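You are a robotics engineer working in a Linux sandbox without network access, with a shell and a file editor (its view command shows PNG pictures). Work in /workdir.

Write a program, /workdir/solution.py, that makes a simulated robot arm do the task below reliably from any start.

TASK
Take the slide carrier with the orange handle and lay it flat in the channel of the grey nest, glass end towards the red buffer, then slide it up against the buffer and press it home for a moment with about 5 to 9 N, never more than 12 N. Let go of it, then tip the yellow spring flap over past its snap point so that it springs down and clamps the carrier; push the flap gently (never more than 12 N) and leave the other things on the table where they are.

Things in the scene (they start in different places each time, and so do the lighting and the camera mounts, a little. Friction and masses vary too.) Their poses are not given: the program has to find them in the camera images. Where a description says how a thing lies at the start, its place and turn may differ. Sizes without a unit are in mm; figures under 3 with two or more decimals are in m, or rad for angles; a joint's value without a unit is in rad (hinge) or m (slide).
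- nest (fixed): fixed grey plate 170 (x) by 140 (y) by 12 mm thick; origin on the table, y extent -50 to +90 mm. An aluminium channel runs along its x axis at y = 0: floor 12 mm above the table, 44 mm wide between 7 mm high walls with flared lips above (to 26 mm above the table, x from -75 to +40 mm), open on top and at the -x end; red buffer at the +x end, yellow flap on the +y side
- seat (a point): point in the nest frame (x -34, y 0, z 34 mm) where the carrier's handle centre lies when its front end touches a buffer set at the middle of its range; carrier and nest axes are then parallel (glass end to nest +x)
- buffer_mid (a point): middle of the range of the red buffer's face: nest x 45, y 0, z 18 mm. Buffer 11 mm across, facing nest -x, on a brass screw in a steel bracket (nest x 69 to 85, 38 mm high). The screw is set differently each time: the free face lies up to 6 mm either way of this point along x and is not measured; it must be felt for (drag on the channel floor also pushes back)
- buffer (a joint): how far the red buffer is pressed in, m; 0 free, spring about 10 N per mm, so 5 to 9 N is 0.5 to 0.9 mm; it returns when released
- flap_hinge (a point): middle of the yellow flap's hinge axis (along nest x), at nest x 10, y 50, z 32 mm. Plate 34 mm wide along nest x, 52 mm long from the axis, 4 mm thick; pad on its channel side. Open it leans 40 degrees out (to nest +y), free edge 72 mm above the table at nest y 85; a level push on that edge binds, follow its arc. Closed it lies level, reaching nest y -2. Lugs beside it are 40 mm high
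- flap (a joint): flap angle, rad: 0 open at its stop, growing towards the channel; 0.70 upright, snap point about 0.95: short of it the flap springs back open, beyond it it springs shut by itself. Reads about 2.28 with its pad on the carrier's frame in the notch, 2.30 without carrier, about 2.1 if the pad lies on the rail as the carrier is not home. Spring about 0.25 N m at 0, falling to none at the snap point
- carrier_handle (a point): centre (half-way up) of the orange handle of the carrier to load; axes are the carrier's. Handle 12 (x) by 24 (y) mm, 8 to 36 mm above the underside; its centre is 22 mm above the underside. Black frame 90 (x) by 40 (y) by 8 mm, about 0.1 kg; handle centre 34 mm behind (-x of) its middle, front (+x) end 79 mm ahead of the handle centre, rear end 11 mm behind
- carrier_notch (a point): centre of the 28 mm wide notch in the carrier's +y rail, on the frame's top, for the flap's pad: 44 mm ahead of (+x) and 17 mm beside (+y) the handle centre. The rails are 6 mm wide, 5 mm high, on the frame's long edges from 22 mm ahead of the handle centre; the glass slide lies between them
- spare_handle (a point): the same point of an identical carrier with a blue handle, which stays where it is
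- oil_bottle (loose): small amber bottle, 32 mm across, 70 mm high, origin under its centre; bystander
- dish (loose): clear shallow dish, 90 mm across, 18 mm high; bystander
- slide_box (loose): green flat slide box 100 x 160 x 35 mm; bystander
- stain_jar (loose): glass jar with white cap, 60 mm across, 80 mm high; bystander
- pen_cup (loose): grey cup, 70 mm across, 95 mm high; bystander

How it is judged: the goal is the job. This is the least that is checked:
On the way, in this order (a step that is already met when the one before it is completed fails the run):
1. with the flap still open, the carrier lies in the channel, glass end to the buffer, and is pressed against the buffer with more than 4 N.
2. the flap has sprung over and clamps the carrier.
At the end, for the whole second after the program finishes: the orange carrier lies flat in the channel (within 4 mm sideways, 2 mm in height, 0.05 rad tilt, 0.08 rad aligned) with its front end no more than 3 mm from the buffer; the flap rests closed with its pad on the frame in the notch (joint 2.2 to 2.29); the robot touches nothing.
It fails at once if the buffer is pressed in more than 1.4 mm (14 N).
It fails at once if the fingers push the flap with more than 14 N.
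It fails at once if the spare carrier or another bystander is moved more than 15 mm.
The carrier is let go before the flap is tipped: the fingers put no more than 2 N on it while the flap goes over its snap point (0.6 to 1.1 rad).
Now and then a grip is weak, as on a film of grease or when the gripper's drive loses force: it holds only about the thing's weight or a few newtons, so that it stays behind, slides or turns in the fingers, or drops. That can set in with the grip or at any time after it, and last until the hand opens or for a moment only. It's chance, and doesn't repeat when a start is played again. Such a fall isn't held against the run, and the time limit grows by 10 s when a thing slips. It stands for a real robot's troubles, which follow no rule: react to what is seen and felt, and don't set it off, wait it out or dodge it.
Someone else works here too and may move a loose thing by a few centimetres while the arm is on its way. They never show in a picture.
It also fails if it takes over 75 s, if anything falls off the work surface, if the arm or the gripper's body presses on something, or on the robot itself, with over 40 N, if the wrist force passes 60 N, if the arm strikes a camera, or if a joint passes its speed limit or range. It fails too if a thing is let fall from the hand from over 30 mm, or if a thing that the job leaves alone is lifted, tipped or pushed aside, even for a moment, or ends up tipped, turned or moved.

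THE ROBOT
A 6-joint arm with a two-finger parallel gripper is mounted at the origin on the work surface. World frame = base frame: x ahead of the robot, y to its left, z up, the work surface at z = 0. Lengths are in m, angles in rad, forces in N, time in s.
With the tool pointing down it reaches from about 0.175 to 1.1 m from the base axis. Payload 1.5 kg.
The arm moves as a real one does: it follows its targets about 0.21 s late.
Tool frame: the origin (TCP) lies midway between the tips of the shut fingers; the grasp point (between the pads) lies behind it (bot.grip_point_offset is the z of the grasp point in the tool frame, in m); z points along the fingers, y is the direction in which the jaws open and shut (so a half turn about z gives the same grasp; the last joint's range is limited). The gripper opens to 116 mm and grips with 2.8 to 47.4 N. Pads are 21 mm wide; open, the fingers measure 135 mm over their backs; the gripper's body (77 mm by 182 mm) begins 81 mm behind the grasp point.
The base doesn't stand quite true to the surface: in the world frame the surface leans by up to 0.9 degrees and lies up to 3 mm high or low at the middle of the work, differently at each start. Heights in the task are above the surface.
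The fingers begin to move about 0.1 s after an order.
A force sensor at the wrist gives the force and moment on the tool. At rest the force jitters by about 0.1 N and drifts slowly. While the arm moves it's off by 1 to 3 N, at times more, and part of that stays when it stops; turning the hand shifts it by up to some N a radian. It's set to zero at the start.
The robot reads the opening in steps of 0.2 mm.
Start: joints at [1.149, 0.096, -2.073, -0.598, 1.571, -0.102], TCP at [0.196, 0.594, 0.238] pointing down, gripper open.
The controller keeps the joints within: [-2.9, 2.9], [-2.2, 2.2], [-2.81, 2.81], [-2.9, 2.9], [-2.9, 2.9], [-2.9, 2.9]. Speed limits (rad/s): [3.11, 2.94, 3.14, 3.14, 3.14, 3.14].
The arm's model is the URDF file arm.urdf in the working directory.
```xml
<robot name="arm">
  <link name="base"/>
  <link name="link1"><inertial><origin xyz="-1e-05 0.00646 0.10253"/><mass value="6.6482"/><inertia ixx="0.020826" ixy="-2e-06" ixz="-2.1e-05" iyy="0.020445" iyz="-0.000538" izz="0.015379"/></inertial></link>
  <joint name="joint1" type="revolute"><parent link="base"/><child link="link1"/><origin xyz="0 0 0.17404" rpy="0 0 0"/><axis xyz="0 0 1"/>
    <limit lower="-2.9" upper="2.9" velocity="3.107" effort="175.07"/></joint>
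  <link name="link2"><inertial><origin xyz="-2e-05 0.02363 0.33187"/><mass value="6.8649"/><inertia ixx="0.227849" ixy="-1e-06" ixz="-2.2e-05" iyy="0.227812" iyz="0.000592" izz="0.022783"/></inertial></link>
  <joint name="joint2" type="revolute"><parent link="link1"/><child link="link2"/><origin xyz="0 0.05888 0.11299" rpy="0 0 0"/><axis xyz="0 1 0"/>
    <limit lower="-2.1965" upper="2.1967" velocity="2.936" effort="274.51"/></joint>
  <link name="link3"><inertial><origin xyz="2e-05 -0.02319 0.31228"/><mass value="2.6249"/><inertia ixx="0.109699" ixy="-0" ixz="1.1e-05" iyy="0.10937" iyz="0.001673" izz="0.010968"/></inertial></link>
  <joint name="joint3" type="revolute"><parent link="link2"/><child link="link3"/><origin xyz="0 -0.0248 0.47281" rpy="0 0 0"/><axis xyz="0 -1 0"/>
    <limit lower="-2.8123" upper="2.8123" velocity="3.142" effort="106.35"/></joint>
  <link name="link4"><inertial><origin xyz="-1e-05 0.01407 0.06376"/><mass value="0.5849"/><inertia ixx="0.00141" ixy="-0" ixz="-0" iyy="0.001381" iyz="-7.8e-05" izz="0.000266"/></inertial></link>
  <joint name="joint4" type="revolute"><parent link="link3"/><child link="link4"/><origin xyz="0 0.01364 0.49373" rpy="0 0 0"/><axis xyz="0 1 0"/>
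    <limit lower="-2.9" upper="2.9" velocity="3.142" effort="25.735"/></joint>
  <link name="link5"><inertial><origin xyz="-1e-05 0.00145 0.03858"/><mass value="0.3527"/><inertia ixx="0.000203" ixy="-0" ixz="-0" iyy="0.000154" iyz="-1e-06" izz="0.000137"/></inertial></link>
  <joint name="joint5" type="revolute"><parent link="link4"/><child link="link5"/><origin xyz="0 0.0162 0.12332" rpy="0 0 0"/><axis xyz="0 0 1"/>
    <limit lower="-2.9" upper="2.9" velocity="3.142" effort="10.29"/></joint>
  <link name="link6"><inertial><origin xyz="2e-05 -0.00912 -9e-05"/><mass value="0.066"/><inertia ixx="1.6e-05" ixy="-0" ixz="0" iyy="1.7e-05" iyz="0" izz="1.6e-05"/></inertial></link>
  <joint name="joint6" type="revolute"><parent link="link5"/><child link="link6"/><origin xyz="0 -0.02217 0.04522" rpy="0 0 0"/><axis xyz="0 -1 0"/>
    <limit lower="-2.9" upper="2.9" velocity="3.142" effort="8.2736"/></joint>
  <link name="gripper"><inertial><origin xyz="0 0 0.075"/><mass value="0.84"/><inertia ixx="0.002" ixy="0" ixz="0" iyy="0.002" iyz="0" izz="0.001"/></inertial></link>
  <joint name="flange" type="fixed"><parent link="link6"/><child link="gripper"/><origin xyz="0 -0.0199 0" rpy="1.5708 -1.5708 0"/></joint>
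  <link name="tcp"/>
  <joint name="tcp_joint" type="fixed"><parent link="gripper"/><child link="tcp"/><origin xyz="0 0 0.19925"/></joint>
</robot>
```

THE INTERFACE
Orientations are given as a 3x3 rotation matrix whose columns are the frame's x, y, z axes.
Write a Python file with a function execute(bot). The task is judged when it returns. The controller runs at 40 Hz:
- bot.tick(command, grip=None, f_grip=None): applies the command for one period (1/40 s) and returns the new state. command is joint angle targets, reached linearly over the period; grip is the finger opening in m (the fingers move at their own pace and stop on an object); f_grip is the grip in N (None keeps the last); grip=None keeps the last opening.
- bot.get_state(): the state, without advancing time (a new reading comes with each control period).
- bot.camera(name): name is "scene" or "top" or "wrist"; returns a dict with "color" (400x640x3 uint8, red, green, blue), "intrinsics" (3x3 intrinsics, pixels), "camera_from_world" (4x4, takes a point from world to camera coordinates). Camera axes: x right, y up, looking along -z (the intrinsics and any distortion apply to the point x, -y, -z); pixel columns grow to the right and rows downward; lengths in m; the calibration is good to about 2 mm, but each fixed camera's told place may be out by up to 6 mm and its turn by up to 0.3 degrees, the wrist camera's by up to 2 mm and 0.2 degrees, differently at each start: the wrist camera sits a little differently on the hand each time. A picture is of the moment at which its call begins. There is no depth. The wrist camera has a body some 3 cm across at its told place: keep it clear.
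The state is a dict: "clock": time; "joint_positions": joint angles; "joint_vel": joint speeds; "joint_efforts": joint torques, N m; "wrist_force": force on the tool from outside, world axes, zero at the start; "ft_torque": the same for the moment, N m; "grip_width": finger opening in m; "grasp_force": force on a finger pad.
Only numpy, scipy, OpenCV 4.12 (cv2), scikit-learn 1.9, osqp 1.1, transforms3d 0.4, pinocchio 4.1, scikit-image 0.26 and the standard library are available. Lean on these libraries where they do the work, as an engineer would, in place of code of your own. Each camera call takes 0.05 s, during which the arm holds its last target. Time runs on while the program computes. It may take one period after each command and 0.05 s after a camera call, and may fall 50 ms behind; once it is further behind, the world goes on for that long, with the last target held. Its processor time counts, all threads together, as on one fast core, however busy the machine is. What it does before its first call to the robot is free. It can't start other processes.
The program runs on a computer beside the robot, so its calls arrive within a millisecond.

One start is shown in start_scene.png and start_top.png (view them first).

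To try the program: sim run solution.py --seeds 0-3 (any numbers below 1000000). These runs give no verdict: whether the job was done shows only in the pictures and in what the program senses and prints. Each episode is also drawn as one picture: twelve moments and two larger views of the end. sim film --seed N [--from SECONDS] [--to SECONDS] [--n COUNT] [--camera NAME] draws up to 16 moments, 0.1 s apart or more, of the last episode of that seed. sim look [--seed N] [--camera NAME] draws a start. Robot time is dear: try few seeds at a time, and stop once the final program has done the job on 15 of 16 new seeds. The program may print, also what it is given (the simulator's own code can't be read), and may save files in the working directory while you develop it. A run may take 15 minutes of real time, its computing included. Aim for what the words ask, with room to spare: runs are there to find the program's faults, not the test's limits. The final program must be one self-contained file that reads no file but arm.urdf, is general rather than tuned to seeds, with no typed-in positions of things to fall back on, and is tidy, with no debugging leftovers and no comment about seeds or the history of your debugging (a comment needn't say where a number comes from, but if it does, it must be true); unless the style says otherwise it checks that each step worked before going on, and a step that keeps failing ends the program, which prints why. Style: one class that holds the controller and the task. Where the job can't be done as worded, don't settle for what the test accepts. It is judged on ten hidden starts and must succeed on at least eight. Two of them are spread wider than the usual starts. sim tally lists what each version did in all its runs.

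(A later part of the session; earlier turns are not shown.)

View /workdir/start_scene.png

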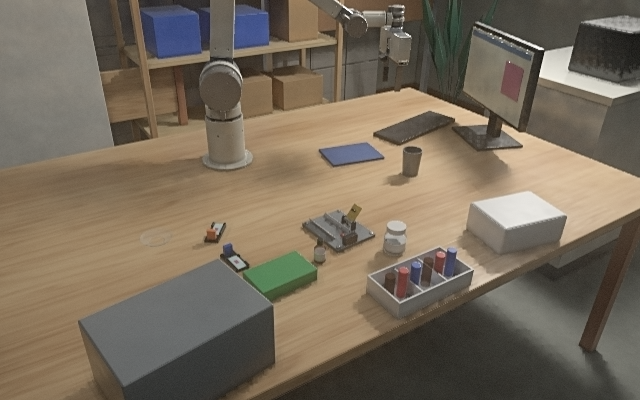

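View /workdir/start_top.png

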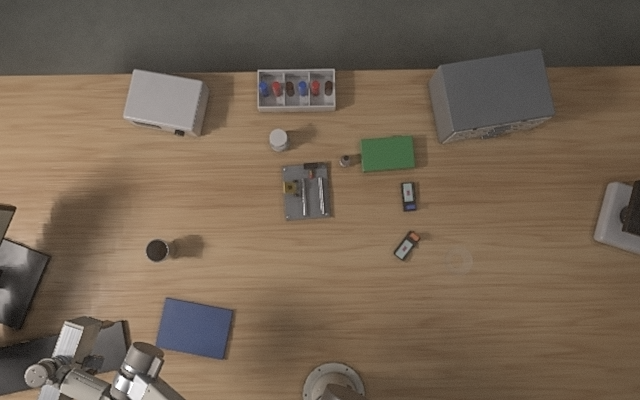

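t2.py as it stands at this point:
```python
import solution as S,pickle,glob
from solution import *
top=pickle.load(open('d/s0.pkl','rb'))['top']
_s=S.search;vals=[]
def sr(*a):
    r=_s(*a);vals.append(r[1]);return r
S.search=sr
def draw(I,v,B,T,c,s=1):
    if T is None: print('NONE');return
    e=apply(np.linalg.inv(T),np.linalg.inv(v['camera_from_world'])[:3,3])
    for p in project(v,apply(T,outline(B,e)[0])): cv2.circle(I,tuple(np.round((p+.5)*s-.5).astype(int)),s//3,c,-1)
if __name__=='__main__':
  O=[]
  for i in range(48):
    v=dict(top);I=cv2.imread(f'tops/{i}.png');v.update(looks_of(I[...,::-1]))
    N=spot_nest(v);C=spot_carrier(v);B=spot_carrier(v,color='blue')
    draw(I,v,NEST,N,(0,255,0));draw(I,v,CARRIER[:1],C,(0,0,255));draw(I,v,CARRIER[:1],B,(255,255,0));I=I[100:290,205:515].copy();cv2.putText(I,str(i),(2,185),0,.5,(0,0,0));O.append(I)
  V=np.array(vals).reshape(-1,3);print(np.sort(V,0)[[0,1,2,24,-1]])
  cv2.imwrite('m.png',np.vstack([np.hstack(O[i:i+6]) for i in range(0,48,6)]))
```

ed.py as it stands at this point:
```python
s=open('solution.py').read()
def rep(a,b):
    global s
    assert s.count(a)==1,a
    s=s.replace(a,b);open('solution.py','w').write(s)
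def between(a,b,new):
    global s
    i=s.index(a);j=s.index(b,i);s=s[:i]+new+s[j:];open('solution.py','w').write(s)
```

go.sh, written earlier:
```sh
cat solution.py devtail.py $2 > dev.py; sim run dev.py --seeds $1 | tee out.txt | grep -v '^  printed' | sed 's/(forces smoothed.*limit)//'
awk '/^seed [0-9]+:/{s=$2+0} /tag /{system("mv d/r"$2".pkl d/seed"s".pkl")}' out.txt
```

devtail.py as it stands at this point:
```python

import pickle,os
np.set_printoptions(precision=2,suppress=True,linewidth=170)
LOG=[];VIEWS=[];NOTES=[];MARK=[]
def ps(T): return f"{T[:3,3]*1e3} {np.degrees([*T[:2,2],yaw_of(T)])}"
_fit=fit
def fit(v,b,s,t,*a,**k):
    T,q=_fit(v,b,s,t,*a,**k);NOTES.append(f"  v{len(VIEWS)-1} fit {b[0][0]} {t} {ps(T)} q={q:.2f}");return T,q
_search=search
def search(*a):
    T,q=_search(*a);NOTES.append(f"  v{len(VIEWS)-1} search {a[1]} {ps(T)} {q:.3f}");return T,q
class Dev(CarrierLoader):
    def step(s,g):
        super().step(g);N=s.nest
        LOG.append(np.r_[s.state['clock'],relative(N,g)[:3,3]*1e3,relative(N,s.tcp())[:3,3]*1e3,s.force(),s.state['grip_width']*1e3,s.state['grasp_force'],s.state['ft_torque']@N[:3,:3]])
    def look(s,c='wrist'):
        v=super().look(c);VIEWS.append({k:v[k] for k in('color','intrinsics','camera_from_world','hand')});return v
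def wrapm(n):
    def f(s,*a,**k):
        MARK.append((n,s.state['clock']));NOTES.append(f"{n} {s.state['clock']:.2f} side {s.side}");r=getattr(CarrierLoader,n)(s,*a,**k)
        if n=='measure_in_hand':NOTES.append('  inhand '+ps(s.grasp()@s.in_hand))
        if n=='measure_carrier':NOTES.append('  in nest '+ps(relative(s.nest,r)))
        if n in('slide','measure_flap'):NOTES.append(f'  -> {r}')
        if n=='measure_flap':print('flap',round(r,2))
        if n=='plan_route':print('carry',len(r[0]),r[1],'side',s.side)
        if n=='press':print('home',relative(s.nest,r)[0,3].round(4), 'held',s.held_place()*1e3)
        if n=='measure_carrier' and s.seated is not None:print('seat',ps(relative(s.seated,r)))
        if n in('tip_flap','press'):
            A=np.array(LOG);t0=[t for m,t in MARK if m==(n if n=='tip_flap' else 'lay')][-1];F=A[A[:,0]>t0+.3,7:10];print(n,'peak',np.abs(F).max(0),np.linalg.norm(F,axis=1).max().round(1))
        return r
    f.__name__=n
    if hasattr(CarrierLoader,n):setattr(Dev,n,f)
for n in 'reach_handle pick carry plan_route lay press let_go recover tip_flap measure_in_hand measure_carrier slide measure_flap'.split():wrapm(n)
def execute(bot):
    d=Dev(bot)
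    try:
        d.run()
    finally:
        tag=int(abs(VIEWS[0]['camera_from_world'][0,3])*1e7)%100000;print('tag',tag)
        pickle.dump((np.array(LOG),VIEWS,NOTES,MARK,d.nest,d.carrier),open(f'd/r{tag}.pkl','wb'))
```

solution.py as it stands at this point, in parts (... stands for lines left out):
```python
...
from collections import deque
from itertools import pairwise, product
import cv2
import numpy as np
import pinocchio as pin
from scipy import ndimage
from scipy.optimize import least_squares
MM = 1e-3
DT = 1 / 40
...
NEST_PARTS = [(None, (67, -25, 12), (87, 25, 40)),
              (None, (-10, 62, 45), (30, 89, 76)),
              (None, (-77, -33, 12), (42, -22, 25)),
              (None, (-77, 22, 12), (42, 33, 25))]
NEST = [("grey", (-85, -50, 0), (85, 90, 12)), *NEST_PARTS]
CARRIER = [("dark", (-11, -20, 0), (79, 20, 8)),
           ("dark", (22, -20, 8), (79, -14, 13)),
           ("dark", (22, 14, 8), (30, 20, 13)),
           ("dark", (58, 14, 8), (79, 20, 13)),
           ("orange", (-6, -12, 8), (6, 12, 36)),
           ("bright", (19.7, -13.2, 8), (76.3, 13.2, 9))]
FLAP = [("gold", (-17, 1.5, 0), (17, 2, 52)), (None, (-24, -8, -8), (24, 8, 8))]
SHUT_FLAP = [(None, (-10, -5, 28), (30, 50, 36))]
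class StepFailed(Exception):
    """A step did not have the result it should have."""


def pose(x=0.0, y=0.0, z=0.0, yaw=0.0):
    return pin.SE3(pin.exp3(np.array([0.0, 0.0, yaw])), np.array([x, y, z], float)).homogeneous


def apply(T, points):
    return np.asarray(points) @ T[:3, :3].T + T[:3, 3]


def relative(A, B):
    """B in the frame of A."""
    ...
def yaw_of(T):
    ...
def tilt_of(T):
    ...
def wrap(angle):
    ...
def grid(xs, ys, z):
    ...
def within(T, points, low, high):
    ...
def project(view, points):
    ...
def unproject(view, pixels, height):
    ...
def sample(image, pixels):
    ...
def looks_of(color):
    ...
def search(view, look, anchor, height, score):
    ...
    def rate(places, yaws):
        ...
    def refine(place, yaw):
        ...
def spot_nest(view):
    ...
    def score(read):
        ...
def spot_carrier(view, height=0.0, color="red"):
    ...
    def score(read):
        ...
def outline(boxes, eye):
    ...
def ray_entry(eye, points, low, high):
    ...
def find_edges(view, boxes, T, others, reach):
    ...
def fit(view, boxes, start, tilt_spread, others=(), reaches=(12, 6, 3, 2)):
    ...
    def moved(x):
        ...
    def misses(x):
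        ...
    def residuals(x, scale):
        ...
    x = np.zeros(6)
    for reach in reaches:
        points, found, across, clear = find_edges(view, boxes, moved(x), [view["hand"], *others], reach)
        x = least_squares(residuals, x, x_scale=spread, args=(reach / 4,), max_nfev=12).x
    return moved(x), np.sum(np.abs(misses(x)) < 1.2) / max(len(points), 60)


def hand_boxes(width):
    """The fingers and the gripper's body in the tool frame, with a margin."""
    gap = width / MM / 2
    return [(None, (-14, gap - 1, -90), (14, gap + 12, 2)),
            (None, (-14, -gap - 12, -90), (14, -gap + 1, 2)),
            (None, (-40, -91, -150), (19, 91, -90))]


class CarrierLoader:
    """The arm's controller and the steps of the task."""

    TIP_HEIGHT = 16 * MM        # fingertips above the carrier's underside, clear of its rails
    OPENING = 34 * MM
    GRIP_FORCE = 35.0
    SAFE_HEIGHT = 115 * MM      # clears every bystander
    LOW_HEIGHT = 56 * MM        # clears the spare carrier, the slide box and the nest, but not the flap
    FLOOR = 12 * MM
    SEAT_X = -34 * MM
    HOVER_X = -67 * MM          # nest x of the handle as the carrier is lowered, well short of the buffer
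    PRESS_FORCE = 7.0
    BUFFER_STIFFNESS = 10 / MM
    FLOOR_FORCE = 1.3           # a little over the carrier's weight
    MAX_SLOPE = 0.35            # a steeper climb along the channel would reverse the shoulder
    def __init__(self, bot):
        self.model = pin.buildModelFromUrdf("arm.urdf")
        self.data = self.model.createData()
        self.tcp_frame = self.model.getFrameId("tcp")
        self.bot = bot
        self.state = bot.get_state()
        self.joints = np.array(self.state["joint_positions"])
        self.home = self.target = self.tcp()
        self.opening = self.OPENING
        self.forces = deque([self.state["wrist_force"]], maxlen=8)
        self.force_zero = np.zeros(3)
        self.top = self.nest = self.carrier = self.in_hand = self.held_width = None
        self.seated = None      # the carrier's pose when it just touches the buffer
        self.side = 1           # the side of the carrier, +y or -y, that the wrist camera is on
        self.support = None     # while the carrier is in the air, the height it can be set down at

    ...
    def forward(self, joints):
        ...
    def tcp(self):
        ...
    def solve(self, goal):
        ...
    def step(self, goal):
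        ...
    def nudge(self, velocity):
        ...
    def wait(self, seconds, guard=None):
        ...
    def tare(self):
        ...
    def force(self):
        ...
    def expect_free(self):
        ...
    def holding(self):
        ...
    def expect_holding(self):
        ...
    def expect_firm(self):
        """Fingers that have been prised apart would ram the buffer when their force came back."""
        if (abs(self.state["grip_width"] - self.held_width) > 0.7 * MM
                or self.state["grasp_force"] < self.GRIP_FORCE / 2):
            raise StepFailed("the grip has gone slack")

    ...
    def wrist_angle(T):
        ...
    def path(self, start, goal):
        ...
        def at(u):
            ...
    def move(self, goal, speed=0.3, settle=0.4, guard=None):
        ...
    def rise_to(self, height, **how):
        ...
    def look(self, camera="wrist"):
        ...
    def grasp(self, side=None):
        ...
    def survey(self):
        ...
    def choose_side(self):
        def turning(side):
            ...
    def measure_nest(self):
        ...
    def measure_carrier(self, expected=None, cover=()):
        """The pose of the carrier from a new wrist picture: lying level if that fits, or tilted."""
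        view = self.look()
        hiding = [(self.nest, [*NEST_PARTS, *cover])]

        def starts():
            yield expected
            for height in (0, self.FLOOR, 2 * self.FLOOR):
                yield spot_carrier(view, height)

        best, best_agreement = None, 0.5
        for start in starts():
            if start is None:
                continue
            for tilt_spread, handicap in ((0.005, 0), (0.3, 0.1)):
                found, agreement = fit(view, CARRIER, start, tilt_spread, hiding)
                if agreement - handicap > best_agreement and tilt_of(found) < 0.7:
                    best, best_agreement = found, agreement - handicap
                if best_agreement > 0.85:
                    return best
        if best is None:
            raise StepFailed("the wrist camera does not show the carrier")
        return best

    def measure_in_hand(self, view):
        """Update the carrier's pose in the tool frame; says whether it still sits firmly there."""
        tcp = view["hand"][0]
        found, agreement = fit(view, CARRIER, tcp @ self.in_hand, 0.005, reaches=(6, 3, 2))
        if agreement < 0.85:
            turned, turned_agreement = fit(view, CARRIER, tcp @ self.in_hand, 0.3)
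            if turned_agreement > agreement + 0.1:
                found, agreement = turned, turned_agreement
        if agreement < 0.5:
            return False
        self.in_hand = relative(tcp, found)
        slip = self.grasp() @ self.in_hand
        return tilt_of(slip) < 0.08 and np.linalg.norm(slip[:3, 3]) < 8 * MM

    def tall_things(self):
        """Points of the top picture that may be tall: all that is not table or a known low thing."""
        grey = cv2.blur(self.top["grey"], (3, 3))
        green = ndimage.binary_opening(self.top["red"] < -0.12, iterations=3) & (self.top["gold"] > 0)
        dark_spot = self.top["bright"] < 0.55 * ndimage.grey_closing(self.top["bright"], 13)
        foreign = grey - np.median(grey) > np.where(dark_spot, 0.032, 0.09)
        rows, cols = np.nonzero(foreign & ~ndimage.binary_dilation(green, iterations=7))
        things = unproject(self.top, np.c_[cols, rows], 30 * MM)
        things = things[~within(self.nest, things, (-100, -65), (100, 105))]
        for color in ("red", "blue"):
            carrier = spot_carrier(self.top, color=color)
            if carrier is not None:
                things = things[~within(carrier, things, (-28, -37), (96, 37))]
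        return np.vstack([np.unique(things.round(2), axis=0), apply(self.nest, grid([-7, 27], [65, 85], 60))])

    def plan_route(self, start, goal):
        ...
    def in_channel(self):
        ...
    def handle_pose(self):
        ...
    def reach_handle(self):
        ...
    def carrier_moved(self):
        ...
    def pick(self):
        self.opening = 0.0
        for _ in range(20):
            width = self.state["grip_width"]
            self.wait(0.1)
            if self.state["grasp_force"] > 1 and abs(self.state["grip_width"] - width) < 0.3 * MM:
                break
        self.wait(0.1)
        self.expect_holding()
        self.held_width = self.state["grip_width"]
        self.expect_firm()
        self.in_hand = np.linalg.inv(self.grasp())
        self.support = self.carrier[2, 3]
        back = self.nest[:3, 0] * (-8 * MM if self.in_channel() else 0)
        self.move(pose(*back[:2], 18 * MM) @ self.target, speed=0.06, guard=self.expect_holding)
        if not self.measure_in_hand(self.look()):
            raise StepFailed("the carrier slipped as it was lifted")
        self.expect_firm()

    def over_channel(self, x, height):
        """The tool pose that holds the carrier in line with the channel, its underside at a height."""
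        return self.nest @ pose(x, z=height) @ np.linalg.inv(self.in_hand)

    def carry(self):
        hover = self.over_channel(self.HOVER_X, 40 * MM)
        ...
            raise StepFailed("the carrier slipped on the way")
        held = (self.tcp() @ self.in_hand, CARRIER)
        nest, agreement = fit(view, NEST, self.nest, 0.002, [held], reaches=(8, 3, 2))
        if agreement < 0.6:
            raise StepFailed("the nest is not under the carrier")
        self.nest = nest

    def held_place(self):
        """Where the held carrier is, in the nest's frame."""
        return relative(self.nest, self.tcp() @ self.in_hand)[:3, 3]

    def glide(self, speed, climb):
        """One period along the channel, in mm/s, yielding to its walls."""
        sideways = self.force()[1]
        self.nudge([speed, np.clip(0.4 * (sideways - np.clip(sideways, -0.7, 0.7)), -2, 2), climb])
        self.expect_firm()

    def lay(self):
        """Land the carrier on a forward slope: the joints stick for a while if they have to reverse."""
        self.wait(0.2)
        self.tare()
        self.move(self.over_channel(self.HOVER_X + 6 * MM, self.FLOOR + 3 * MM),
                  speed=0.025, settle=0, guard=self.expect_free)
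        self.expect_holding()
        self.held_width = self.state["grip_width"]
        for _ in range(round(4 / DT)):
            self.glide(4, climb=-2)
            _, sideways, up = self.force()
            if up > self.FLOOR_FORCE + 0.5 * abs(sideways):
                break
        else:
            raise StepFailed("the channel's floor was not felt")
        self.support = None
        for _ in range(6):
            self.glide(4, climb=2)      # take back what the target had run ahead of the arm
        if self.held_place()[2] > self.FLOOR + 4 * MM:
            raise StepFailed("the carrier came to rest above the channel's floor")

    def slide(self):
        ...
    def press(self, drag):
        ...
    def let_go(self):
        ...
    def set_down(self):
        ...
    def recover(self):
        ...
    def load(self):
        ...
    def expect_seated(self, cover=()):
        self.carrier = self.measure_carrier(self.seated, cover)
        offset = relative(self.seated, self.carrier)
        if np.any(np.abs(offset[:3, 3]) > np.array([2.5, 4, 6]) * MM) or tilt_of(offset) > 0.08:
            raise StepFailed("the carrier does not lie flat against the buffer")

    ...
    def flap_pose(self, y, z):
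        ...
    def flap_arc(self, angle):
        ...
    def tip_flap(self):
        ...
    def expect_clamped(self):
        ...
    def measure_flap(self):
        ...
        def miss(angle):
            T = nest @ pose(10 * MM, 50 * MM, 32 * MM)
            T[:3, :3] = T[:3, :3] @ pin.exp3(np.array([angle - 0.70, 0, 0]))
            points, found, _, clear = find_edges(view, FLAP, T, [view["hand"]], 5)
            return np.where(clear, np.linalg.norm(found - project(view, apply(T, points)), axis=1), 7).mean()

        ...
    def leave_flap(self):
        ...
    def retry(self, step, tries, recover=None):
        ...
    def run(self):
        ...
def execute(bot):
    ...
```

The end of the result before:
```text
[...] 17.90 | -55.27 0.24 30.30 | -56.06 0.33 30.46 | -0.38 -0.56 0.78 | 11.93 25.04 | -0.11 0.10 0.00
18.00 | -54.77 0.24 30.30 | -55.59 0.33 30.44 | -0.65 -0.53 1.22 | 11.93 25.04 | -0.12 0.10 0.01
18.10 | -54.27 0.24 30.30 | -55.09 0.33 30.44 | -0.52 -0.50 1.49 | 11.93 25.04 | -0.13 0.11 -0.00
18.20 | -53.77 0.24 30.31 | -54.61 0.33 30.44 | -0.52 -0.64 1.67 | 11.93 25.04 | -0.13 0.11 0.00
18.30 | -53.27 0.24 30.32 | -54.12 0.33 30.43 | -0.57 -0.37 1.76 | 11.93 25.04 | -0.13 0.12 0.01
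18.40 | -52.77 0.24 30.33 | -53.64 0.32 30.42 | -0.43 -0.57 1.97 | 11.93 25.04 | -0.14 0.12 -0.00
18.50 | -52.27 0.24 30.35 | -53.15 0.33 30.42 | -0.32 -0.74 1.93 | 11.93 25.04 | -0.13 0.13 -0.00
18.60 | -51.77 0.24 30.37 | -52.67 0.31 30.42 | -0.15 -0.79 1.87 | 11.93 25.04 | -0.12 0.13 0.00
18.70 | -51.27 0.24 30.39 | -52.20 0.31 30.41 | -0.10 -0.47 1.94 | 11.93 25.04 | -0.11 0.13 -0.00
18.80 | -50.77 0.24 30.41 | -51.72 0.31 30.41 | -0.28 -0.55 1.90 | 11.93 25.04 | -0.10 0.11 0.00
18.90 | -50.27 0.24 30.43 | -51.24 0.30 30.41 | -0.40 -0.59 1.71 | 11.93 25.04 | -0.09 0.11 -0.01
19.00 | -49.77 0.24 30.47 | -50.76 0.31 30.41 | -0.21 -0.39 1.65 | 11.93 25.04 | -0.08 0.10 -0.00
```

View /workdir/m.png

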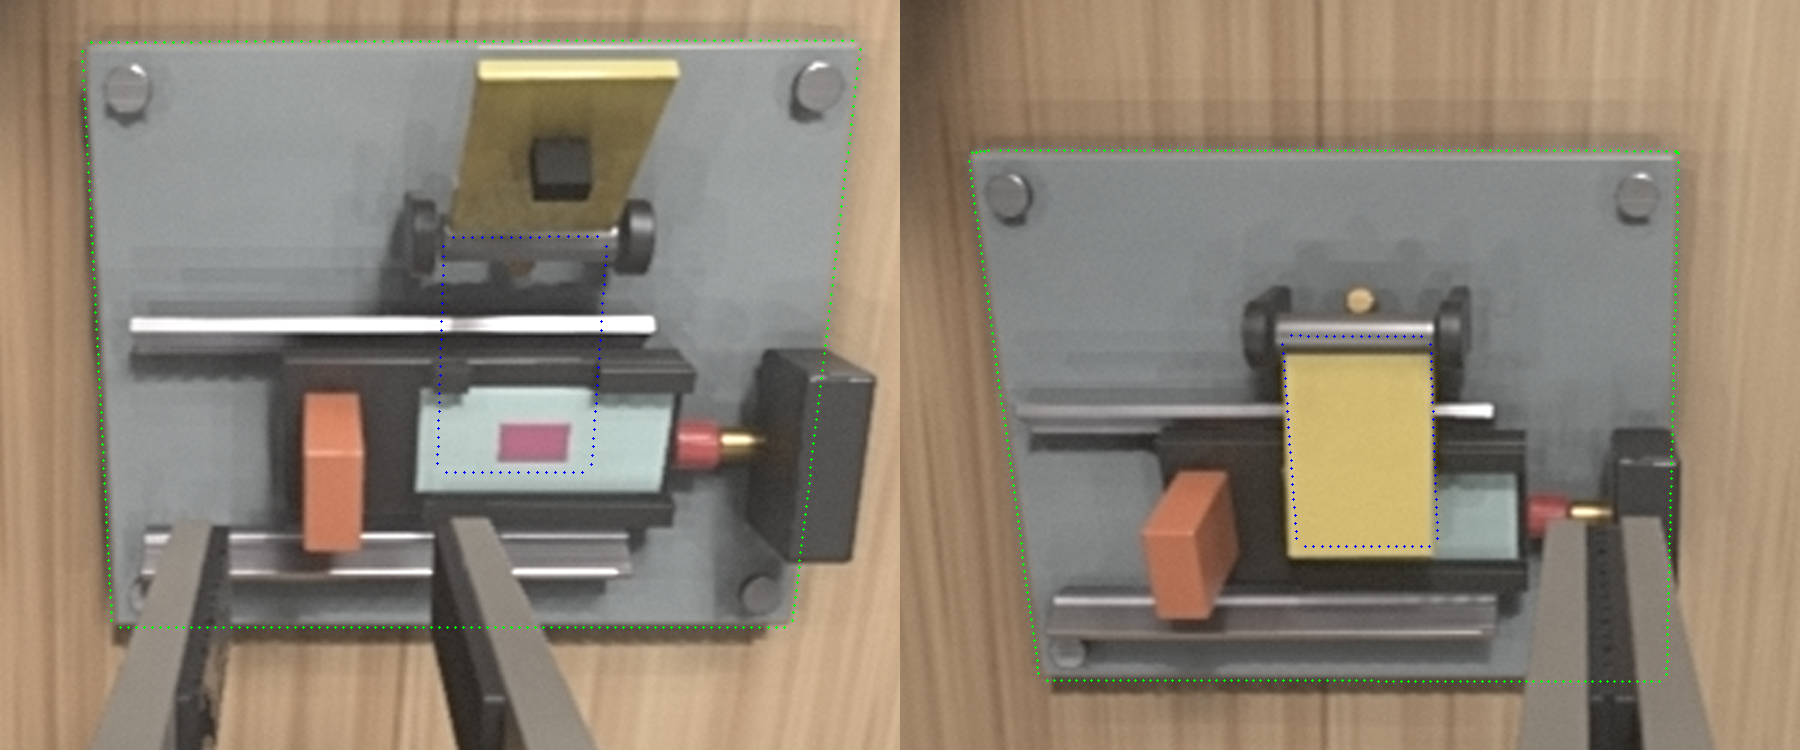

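```bash
cd /workdir; cat > t8.py <<'E'
from t2 import *
np.set_printoptions(precision=1,suppress=True,linewidth=170)
def rolled(a):
    T=pose();T[:3,:3]=pin.exp3(np.array([a,0,0]));return pose(z=.009)@T@pose(z=-.009)
O=[]
for s,i in ((5001,7),(5004,7),(5004,8),(5004,9),(5004,10),(5004,11),(5004,12),(25,7),(6,7)):
    L,V,N,M,nest,car=pickle.load(open(f'd/seed{s}.pkl','rb'));v=V[i];v.update(looks_of(v['color']));H=[(nest,NEST_PARTS)];O.append(v['color'][...,::-1])
    S0=v['hand'][0]@np.linalg.inv(np.array([[0,1,0,0],[1,0,0,0],[0,0,-1,.016],[0,0,0,1.]])) if i in(10,11) else spot_carrier(v,.012)
    T,q=fit(v,CARRIER,S0,.005,H);print(s,i,'level',relative(nest,T)[:3,3]*1e3,round(q,2))
    for a in (-.17,0,.17):
        U,q=fit(v,CARRIER,T@rolled(a),.03,H,(4,2,2));U=relative(nest,U);print('    ',a,U[:3,3]*1e3,np.degrees(U[:2,2]),round(q,2))
cv2.imwrite('m.png',np.vstack([np.hstack(O[i:i+3]) for i in (0,3,6)]))
E
python t8.py
```

View /workdir/m.png

```text
5001 7 level [-30.4   1.6  16.5] 0.68
     -0.17 [-30.1  -0.5  15.3] [-0.4  8.9] 0.7
     0 [-30.7   2.5  17.7] [ 0.5 -2. ] 0.66
     0.17 [-30.2   3.8  15. ] [ -0.3 -10.2] 0.8
5004 7 level [-59.2   1.8  16.3] 0.7
     -0.17 [-59.2  -1.8  13.2] [-0.1 11.3] 0.67
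     0 [-59.2   2.   15.6] [-0.2 -1.8] 0.71
     0.17 [-59.2   3.9  15.5] [ -0.4 -10.1] 0.7
5004 8 level [-59.3   1.1  15.4] 0.73
     -0.17 [-59.1  -0.8  14. ] [-0.5  7.6] 0.7
     0 [-59.1   1.9  14.8] [-0.3 -5. ] 0.8
     0.17 [-59.1   3.3  15.3] [-0.3 -9.8] 0.92
5004 9 level [-59.4   1.3  15.8] 0.71
     -0.17 [-59.2  -1.1  14.9] [-0.4  7.3] 0.54
     0 [-59.3   1.7  15.7] [-0.3 -2.7] 0.76
     0.17 [-59.2   3.5  15.4] [ -0.3 -10.4] 0.82
5004 10 level [-71.1   1.8  32.6] 0.7
     -0.17 [-71.2  -2.5  32. ] [-0.1  0.1] 0.65
     0 [-71.2   2.4  33.4] [ 0.5 -9.9] 0.72
     0.17 [-71.5   3.1  34.7] [  0.6 -12.2] 0.69
5004 11 level [-68.2  -0.5  38.9] 0.98
     -0.17 [-68.   -1.   38.2] [0.1 3. ] 0.94
     0 [-68.2  -0.3  39. ] [ 0.1 -0.7] 0.99
     0.17 [-68.3   0.2  38.9] [-0.5 -4.3] 0.96
5004 12 level [-60.1   1.8  15.2] 0.74
     -0.17 [-60.2  -0.1  16.4] [0.6 6.9] 0.75
     0 [-60.    2.4  14.5] [-0.5 -3.7] 0.79
     0.17 [-60.    4.   15.4] [ -0.6 -10.2] 0.82
25 7 level [-39.4   0.9  11.6] 0.85
     -0.17 [-39.5  -0.9  13.2] [-0.1  8. ] 0.72
     0 [-39.5   0.7  11.9] [-0.2  0.6] 0.85
     0.17 [-39.6   2.   13.1] [-0.  -5.1] 0.79
6 7 level [-27.7  -0.8  11.6] 0.79
     -0.17 [-27.6  -1.7  11.5] [-0.8  6.4] 0.76
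     0 [-27.5  -0.4  10.9] [-0.7 -0.5] 0.8
     0.17 [-27.5   1.1  11. ] [-0.5 -8. ] 0.75
```

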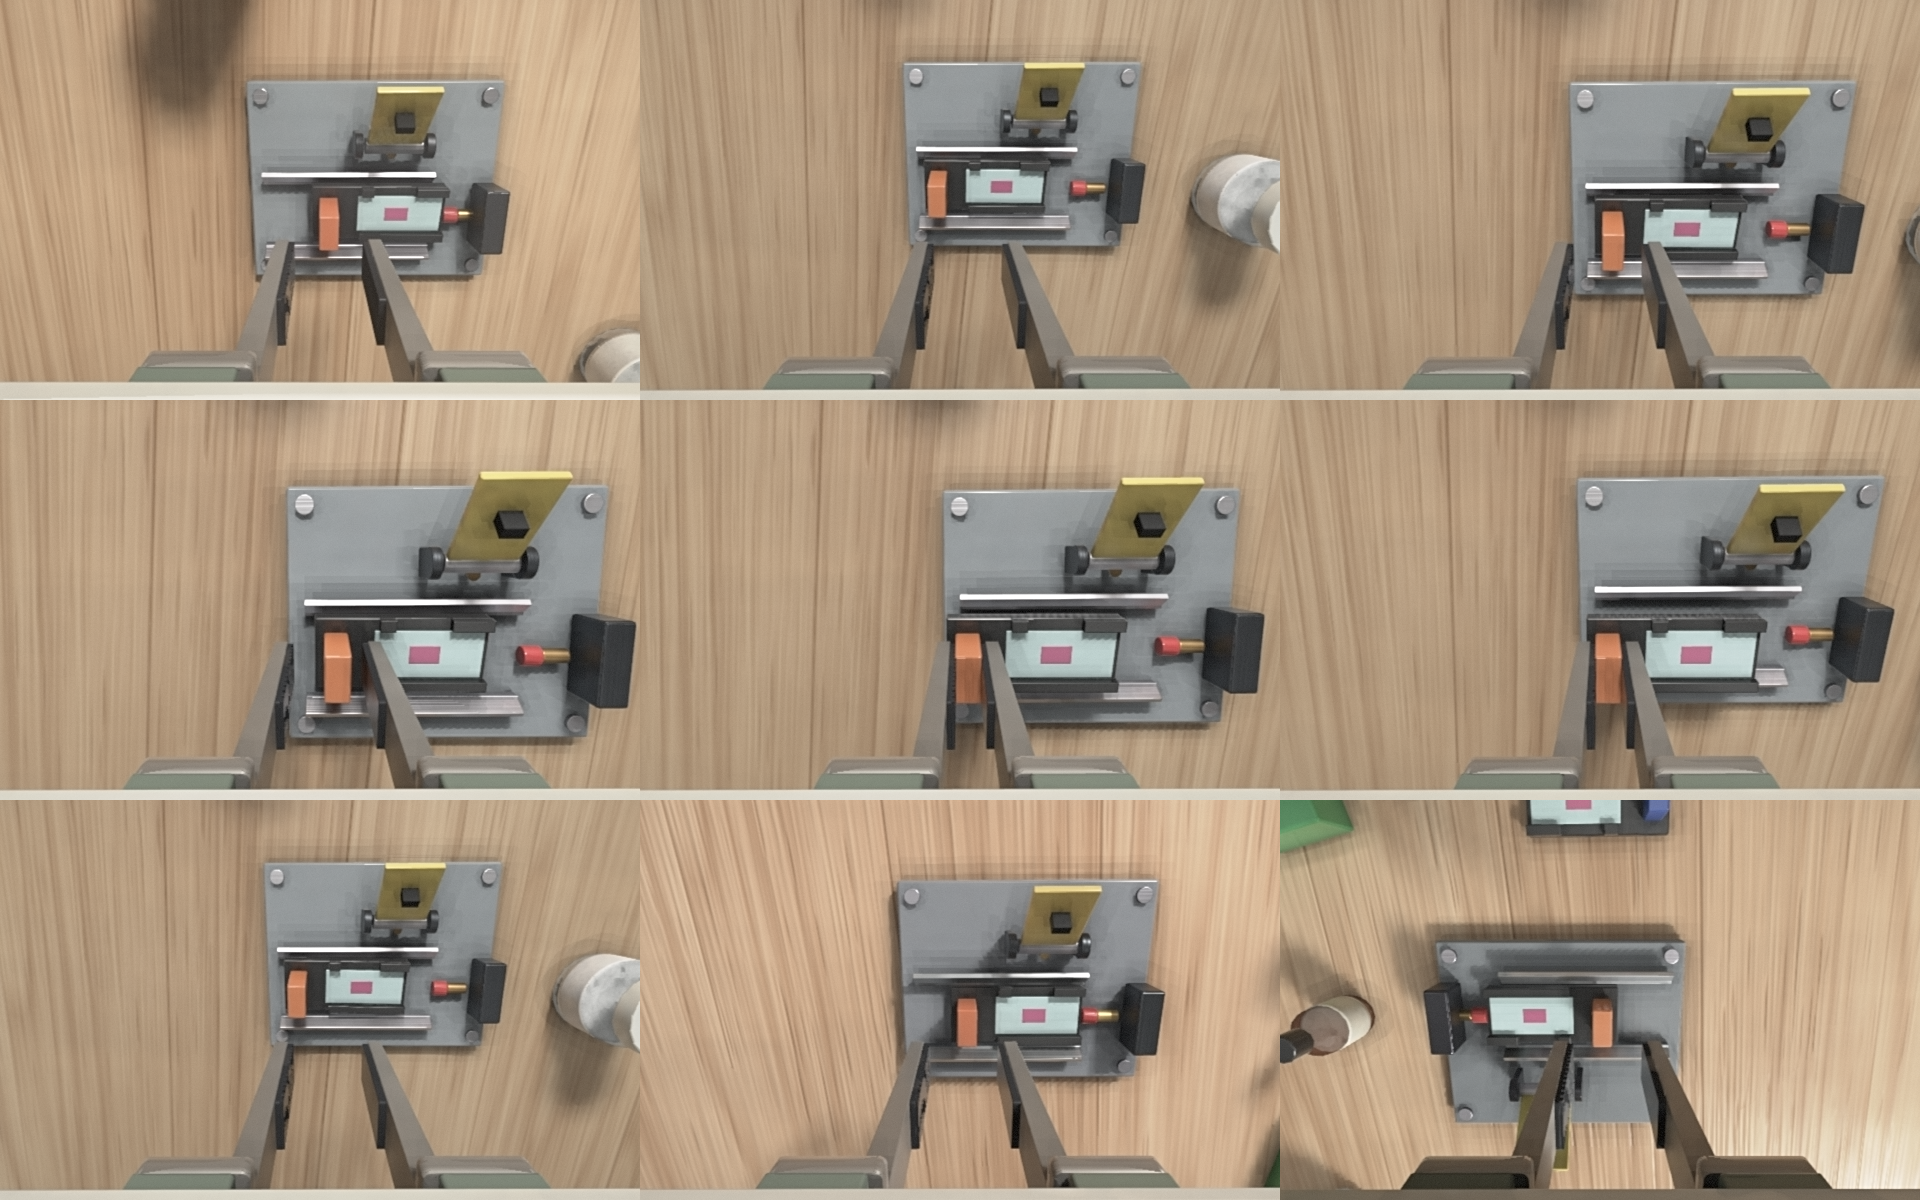

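```bash
cd /workdir; python - <<'E'
from ed import *
rep('''def hand_boxes''','''def fit_carrier(view, start, others=()):
    """Fit the carrier at the start's tilt, or rolled or freely tilted if that agrees clearly better."""
    plain, agreement = fit(view, CARRIER, start, 0.005, others, reaches=(9, 5, 3, 2))
    trials = [(plain, agreement)]
    if agreement < 0.85:
        for angle in (-0.17, 0.17):
            rolled = plain @ pose(z=9 * MM) @ roll(angle) @ pose(z=-9 * MM)
            found, agreement = fit(view, CARRIER, rolled, 0.03, others, reaches=(4, 2, 2))
            trials.append((found, agreement - 0.05))
        found, agreement = fit(view, CARRIER, start, 0.3, others)
        trials.append((found, agreement - 0.1))
    return max(trials, key=lambda trial: trial[1])


def hand_boxes''')
rep('''def apply(''','''def roll(angle):
    return pin.SE3(pin.exp3(np.array([angle, 0.0, 0.0])), np.zeros(3)).homogeneous


def apply(''')
rep('''32 * MM)
            T[:3, :3] = T[:3, :3] @ pin.exp3(np.array([angle - 0.70, 0, 0]))
''','''32 * MM) @ roll(angle - 0.70)
''')
between("            for tilt_spread, handicap","        if best is None",'''            found, agreement = fit_carrier(view, start, hiding)
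            if agreement > best_agreement and tilt_of(found) < 0.7:
                best, best_agreement = found, agreement
            if best_agreement > 0.78:
                break
''')
between("    def measure_in_hand","    def tall_things",'''    def measure_in_hand(self, view):
        """Update the carrier's pose in the tool frame, and keep the picture to tell a later slip by."""
        tcp = view["hand"][0]
        if self.held_picture is None or self.has_slipped(view):
            found, agreement = fit_carrier(view, tcp @ self.in_hand)
        else:
            found, agreement = fit(view, CARRIER, tcp @ self.in_hand, 0.005, reaches=(3, 2))
        if agreement < 0.5:
            raise StepFailed("the carrier is not where the fingers took it")
        self.in_hand, self.held_picture = relative(tcp, found), view["color"]
        slip = self.grasp() @ self.in_hand
        if tilt_of(slip) > 0.22 or np.linalg.norm(slip[:3, 3]) > 8 * MM:
            raise StepFailed("the carrier has slipped in the fingers")

    def has_slipped(self, view):
        """Whether the glass end has shifted in the wrist picture since the carrier was last measured."""
        corners = project(view, apply(view["hand"][0] @ self.in_hand, grid([32, 77], [-14, 14], 9)))
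        (left, top), (right, bottom) = corners.min(0).astype(int), corners.max(0).astype(int)
        margin = 10
        area = view["color"][top - margin:bottom + margin, left - margin:right + margin]
        match = cv2.matchTemplate(area, self.held_picture[top:bottom, left:right], cv2.TM_CCOEFF_NORMED)
        _, likeness, _, place = cv2.minMaxLoc(match)
        return likeness < 0.6 or np.abs(np.array(place) - margin).max() > 1

''')
rep("self.top = self.nest = self.carrier = self.in_hand = self.held_width = None","self.top = self.nest = self.carrier = None\n        self.in_hand = self.held_width = self.held_picture = None")
rep("        self.in_hand = np.linalg.inv(self.grasp())\n","        self.in_hand, self.held_picture = np.linalg.inv(self.grasp()), None\n")
rep('''        if not self.measure_in_hand(self.look()):
            raise StepFailed("the carrier slipped as it was lifted")
''','''        self.measure_in_hand(self.look())
''')
rep("    HOVER_X = -67 * MM          # nest x of the handle as the carrier is lowered, well short of the buffer\n",
"""    HOVER_X = -76 * MM          # nest x of the handle as the carrier is lowered, well short of the buffer
    SIGHT_BIAS = 0.9 * MM       # a carrier centred by sight alone ends up this far towards the camera
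""")
between("    def over_channel","    def held_place",'''    def over_channel(self, x=HOVER_X, y=0.0, height=40 * MM):
        """The tool pose that holds the carrier in line with the channel, its underside at a height."""
        return self.nest @ pose(x, y - self.side * self.SIGHT_BIAS, height) @ np.linalg.inv(self.in_hand)

    def carry(self):
        self.support = self.nest[2, 3] + self.FLOOR
        if self.in_channel():
            return
        route, height = self.plan_route(self.target, self.over_channel())
        height += self.nest[2, 3] + self.TIP_HEIGHT
        self.rise_to(height, speed=0.15, settle=0, guard=self.expect_holding)
        for stop in route:
            self.move(pose(z=height - stop[2, 3]) @ stop, speed=0.15, settle=0.1, guard=self.expect_holding)

    def line_up(self):
        """Hover over the channel and measure the carrier and the nest in one picture."""
        self.move(self.over_channel(), speed=0.1, settle=0.5, guard=self.expect_holding)
        view = self.look()
        self.measure_in_hand(view)
        held = (self.tcp() @ self.in_hand, CARRIER)
        nest, agreement = fit(view, NEST, self.nest, 0.002, [held], reaches=(8, 3, 2))
        if agreement < 0.6:
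            raise StepFailed("the nest is not under the carrier")
        self.nest = nest

''')
between("    def lay(self)","    def slide",'''    def descend(self, aim):
        """Come down at nest y = aim until something is felt.

        Joints that have to reverse stick for a while and throw the hand off line, so the way down
        slopes forward and waits above the walls until the arm is following it.
        """
        self.tare()
        self.move(self.over_channel(self.HOVER_X + 7 * MM, aim, 22.5 * MM),
                  speed=0.03, settle=0, guard=self.expect_free)
        for period in range(round(1.6 / DT)):
            self.glide(4, climb=-0.7)
            stray = (self.tcp() - self.target)[:3, 3] @ self.nest[:3, :3]
            if period * DT > 0.3 and abs(stray[1]) < 0.6 * MM and abs(stray[0]) < 2 * MM:
                break
        while self.held_place()[2] > self.FLOOR - 5 * MM:
            self.glide(3.5, climb=-np.interp(self.held_place()[2], [15 * MM, 17 * MM], [2, 3.5]))
            _, sideways, up = self.force()
            if up > self.FLOOR_FORCE + 0.5 * abs(sideways):
                return
            self.expect_free()
        raise StepFailed("the channel's floor was not felt")

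    def lay(self):
        """Lay the carrier on the floor. If it meets the top of a wall, the moment tells which one."""
        aim = 0.0
        for _ in range(3):
            self.line_up()
            moment_zero = np.array(self.state["ft_torque"])
            self.descend(aim)
            for _ in range(6):
                self.glide(4, climb=2)      # take back what the target had run ahead of the arm
            if self.held_place()[2] < self.FLOOR + 3.5 * MM:
                self.support = None
                if self.has_slipped(self.look()):
                    raise StepFailed("the carrier shifted in the fingers as it was laid down")
                return
            moment = (self.state["ft_torque"] - moment_zero) @ self.nest[:3, 0]
            aim -= np.sign(moment - self.SENSOR_HEIGHT * self.force()[1]) * 1.2 * MM
            print("the carrier met a wall of the channel; lining up again")
        raise StepFailed("the carrier does not go down into the channel")

''')
rep("    PRESS_FORCE = 7.0\n","    SENSOR_HEIGHT = 0.22        # of the force sensor above the held carrier's underside\n    PRESS_FORCE = 7.0\n")
rep("< self.GRIP_FORCE / 2)","< 0.8 * self.GRIP_FORCE)")
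rep("np.array([2.5, 4, 6])","np.array([2.5, 3.5, 3.5])")
E
python - <<'E'
d=open('/workdir/devtail.py').read().replace("slide measure_flap","slide descend has_slipped measure_flap").replace("        return r\n","""        if n=='descend':
            A=np.array(LOG);t0=[t for m,t in MARK if m==n][-1];A=A[(A[:,0]>t0)&(A[:,6]<37)];print('descend %.1fs'%(s.state['clock']-t0),'stray',np.abs(A[:,5]-A[:,2]).max(initial=0).round(2),'at',s.held_place()*1e3)
        return r
""")
open('/workdir/devtail.py','w').write(d)
E
bash go.sh 5001,5003-5006 | grep -v drawn
```

```text
seed 5001: ran (43.29 s, 1.47 s of it while the program computed)
  peaks : {'wrist_N': 7.4, 'joint_speed': 0.34}
    carry 1 0.056 side 1
    descend 5.5s stray 0.17 at [-53.52  -0.72  11.53]
    pressed home with 6.8 N
    home -0.0305 held [-29.79  -0.9   11.25]
    press peak [6.8  1.66 3.83] 7.8
    seat [ 0.03 -0.18  0.15] [-0.09  0.05 -0.01]
    flap 2.28
    tip_flap peak [2.16 4.07 3.9 ] 5.7
    flap 2.28
    seat [-0.63 -0.15 -0.6 ] [ 0.39  0.47 -0.21]
    done: the carrier is home and clamped
    tag 76915
seed 5003: ran (39.18 s, 0.68 s of it while the program computed)
  peaks : {'wrist_N': 8.28, 'joint_speed': 0.31}; upsets: ['carrier was moved 25 mm at 3.6 s']
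    carry 1 0.056 side 1
    descend 5.3s stray 0.19 at [-54.26  -0.7   12.02]
    pressed home with 6.7 N
    home -0.0349 held [-34.23  -0.95  12.01]
    press peak [7.34 2.32 5.4 ] 9.1
    seat [ 0.07 -0.15  1.16] [-0.2   0.04  0.22]
    flap 2.26
    tip_flap peak [3.15 4.3  4.26] 6.3
    flap 2.26
    seat [-0.38 -0.03  0.11] [ 0.01  0.08 -2.13]
    done: the carrier is home and clamped
    tag 72517
seed 5004: ran (40.29 s, 0.59 s of it while the program computed)
  peaks : {'wrist_N': 8.75, 'joint_speed': 0.36}
    carry 1 0.056 side 1
    descend 5.9s stray 0.12 at [-52.17  -0.78  10.77]
    pressed home with 6.7 N
    home -0.0395 held [-38.87  -0.91  10.61]
    press peak [6.83 0.61 5.93] 9.1
    seat [ 0.12 -0.08  0.05] [-0.18  0.02  0.16]
    flap 2.26
    tip_flap peak [1.85 4.03 4.01] 5.7
    flap 2.26
    seat [-0.43 -0.16 -0.78] [ 0.34 -0.38 -0.44]
    done: the carrier is home and clamped
    tag 66328
seed 5005: ran (46.32 s, 0.39 s of it while the program computed)
  peaks : {'wrist_N': 7.77, 'joint_speed': 0.54}
    carry 1 0.056 side 1
    descend 5.5s stray 0.24 at [-53.93  -0.73  11.53]
    pressed home with 6.9 N
    home -0.0289 held [-28.21  -0.72  11.36]
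    press peak [7.22 2.19 4.33] 8.4
    seat [-0.19  0.3   0.53] [-0.08  0.    0.09]
    flap 2.26
    tip_flap peak [2.15 3.6  4.04] 5.4
    flap 2.26
    seat [-1.8  -0.95 -3.07] [ 0.03 -0.04  0.02]
    done: the carrier is home and clamped
    tag 4830
seed 5006: ran (40.79 s, 0.29 s of it while the program computed)
  peaks : {'wrist_N': 9.18, 'joint_speed': 0.36}
    carry 1 0.056 side 1
    descend 5.8s stray 0.06 at [-52.15  -0.84  10.92]
    pressed home with 6.8 N
    home -0.0344 held [-33.73  -0.87  10.92]
    press peak [7.17 1.74 6.33] 9.5
    seat [-0.19  0.27  0.58] [-0.23  0.07 -0.07]
    flap 2.26
    tip_flap peak [1.9  3.87 4.4 ] 5.7
    flap 2.26
    seat [-0.92 -0.13 -1.67] [ 0.01  0.05 -0.36]
    done: the carrier is home and clamped
    tag 65557
5 run
```

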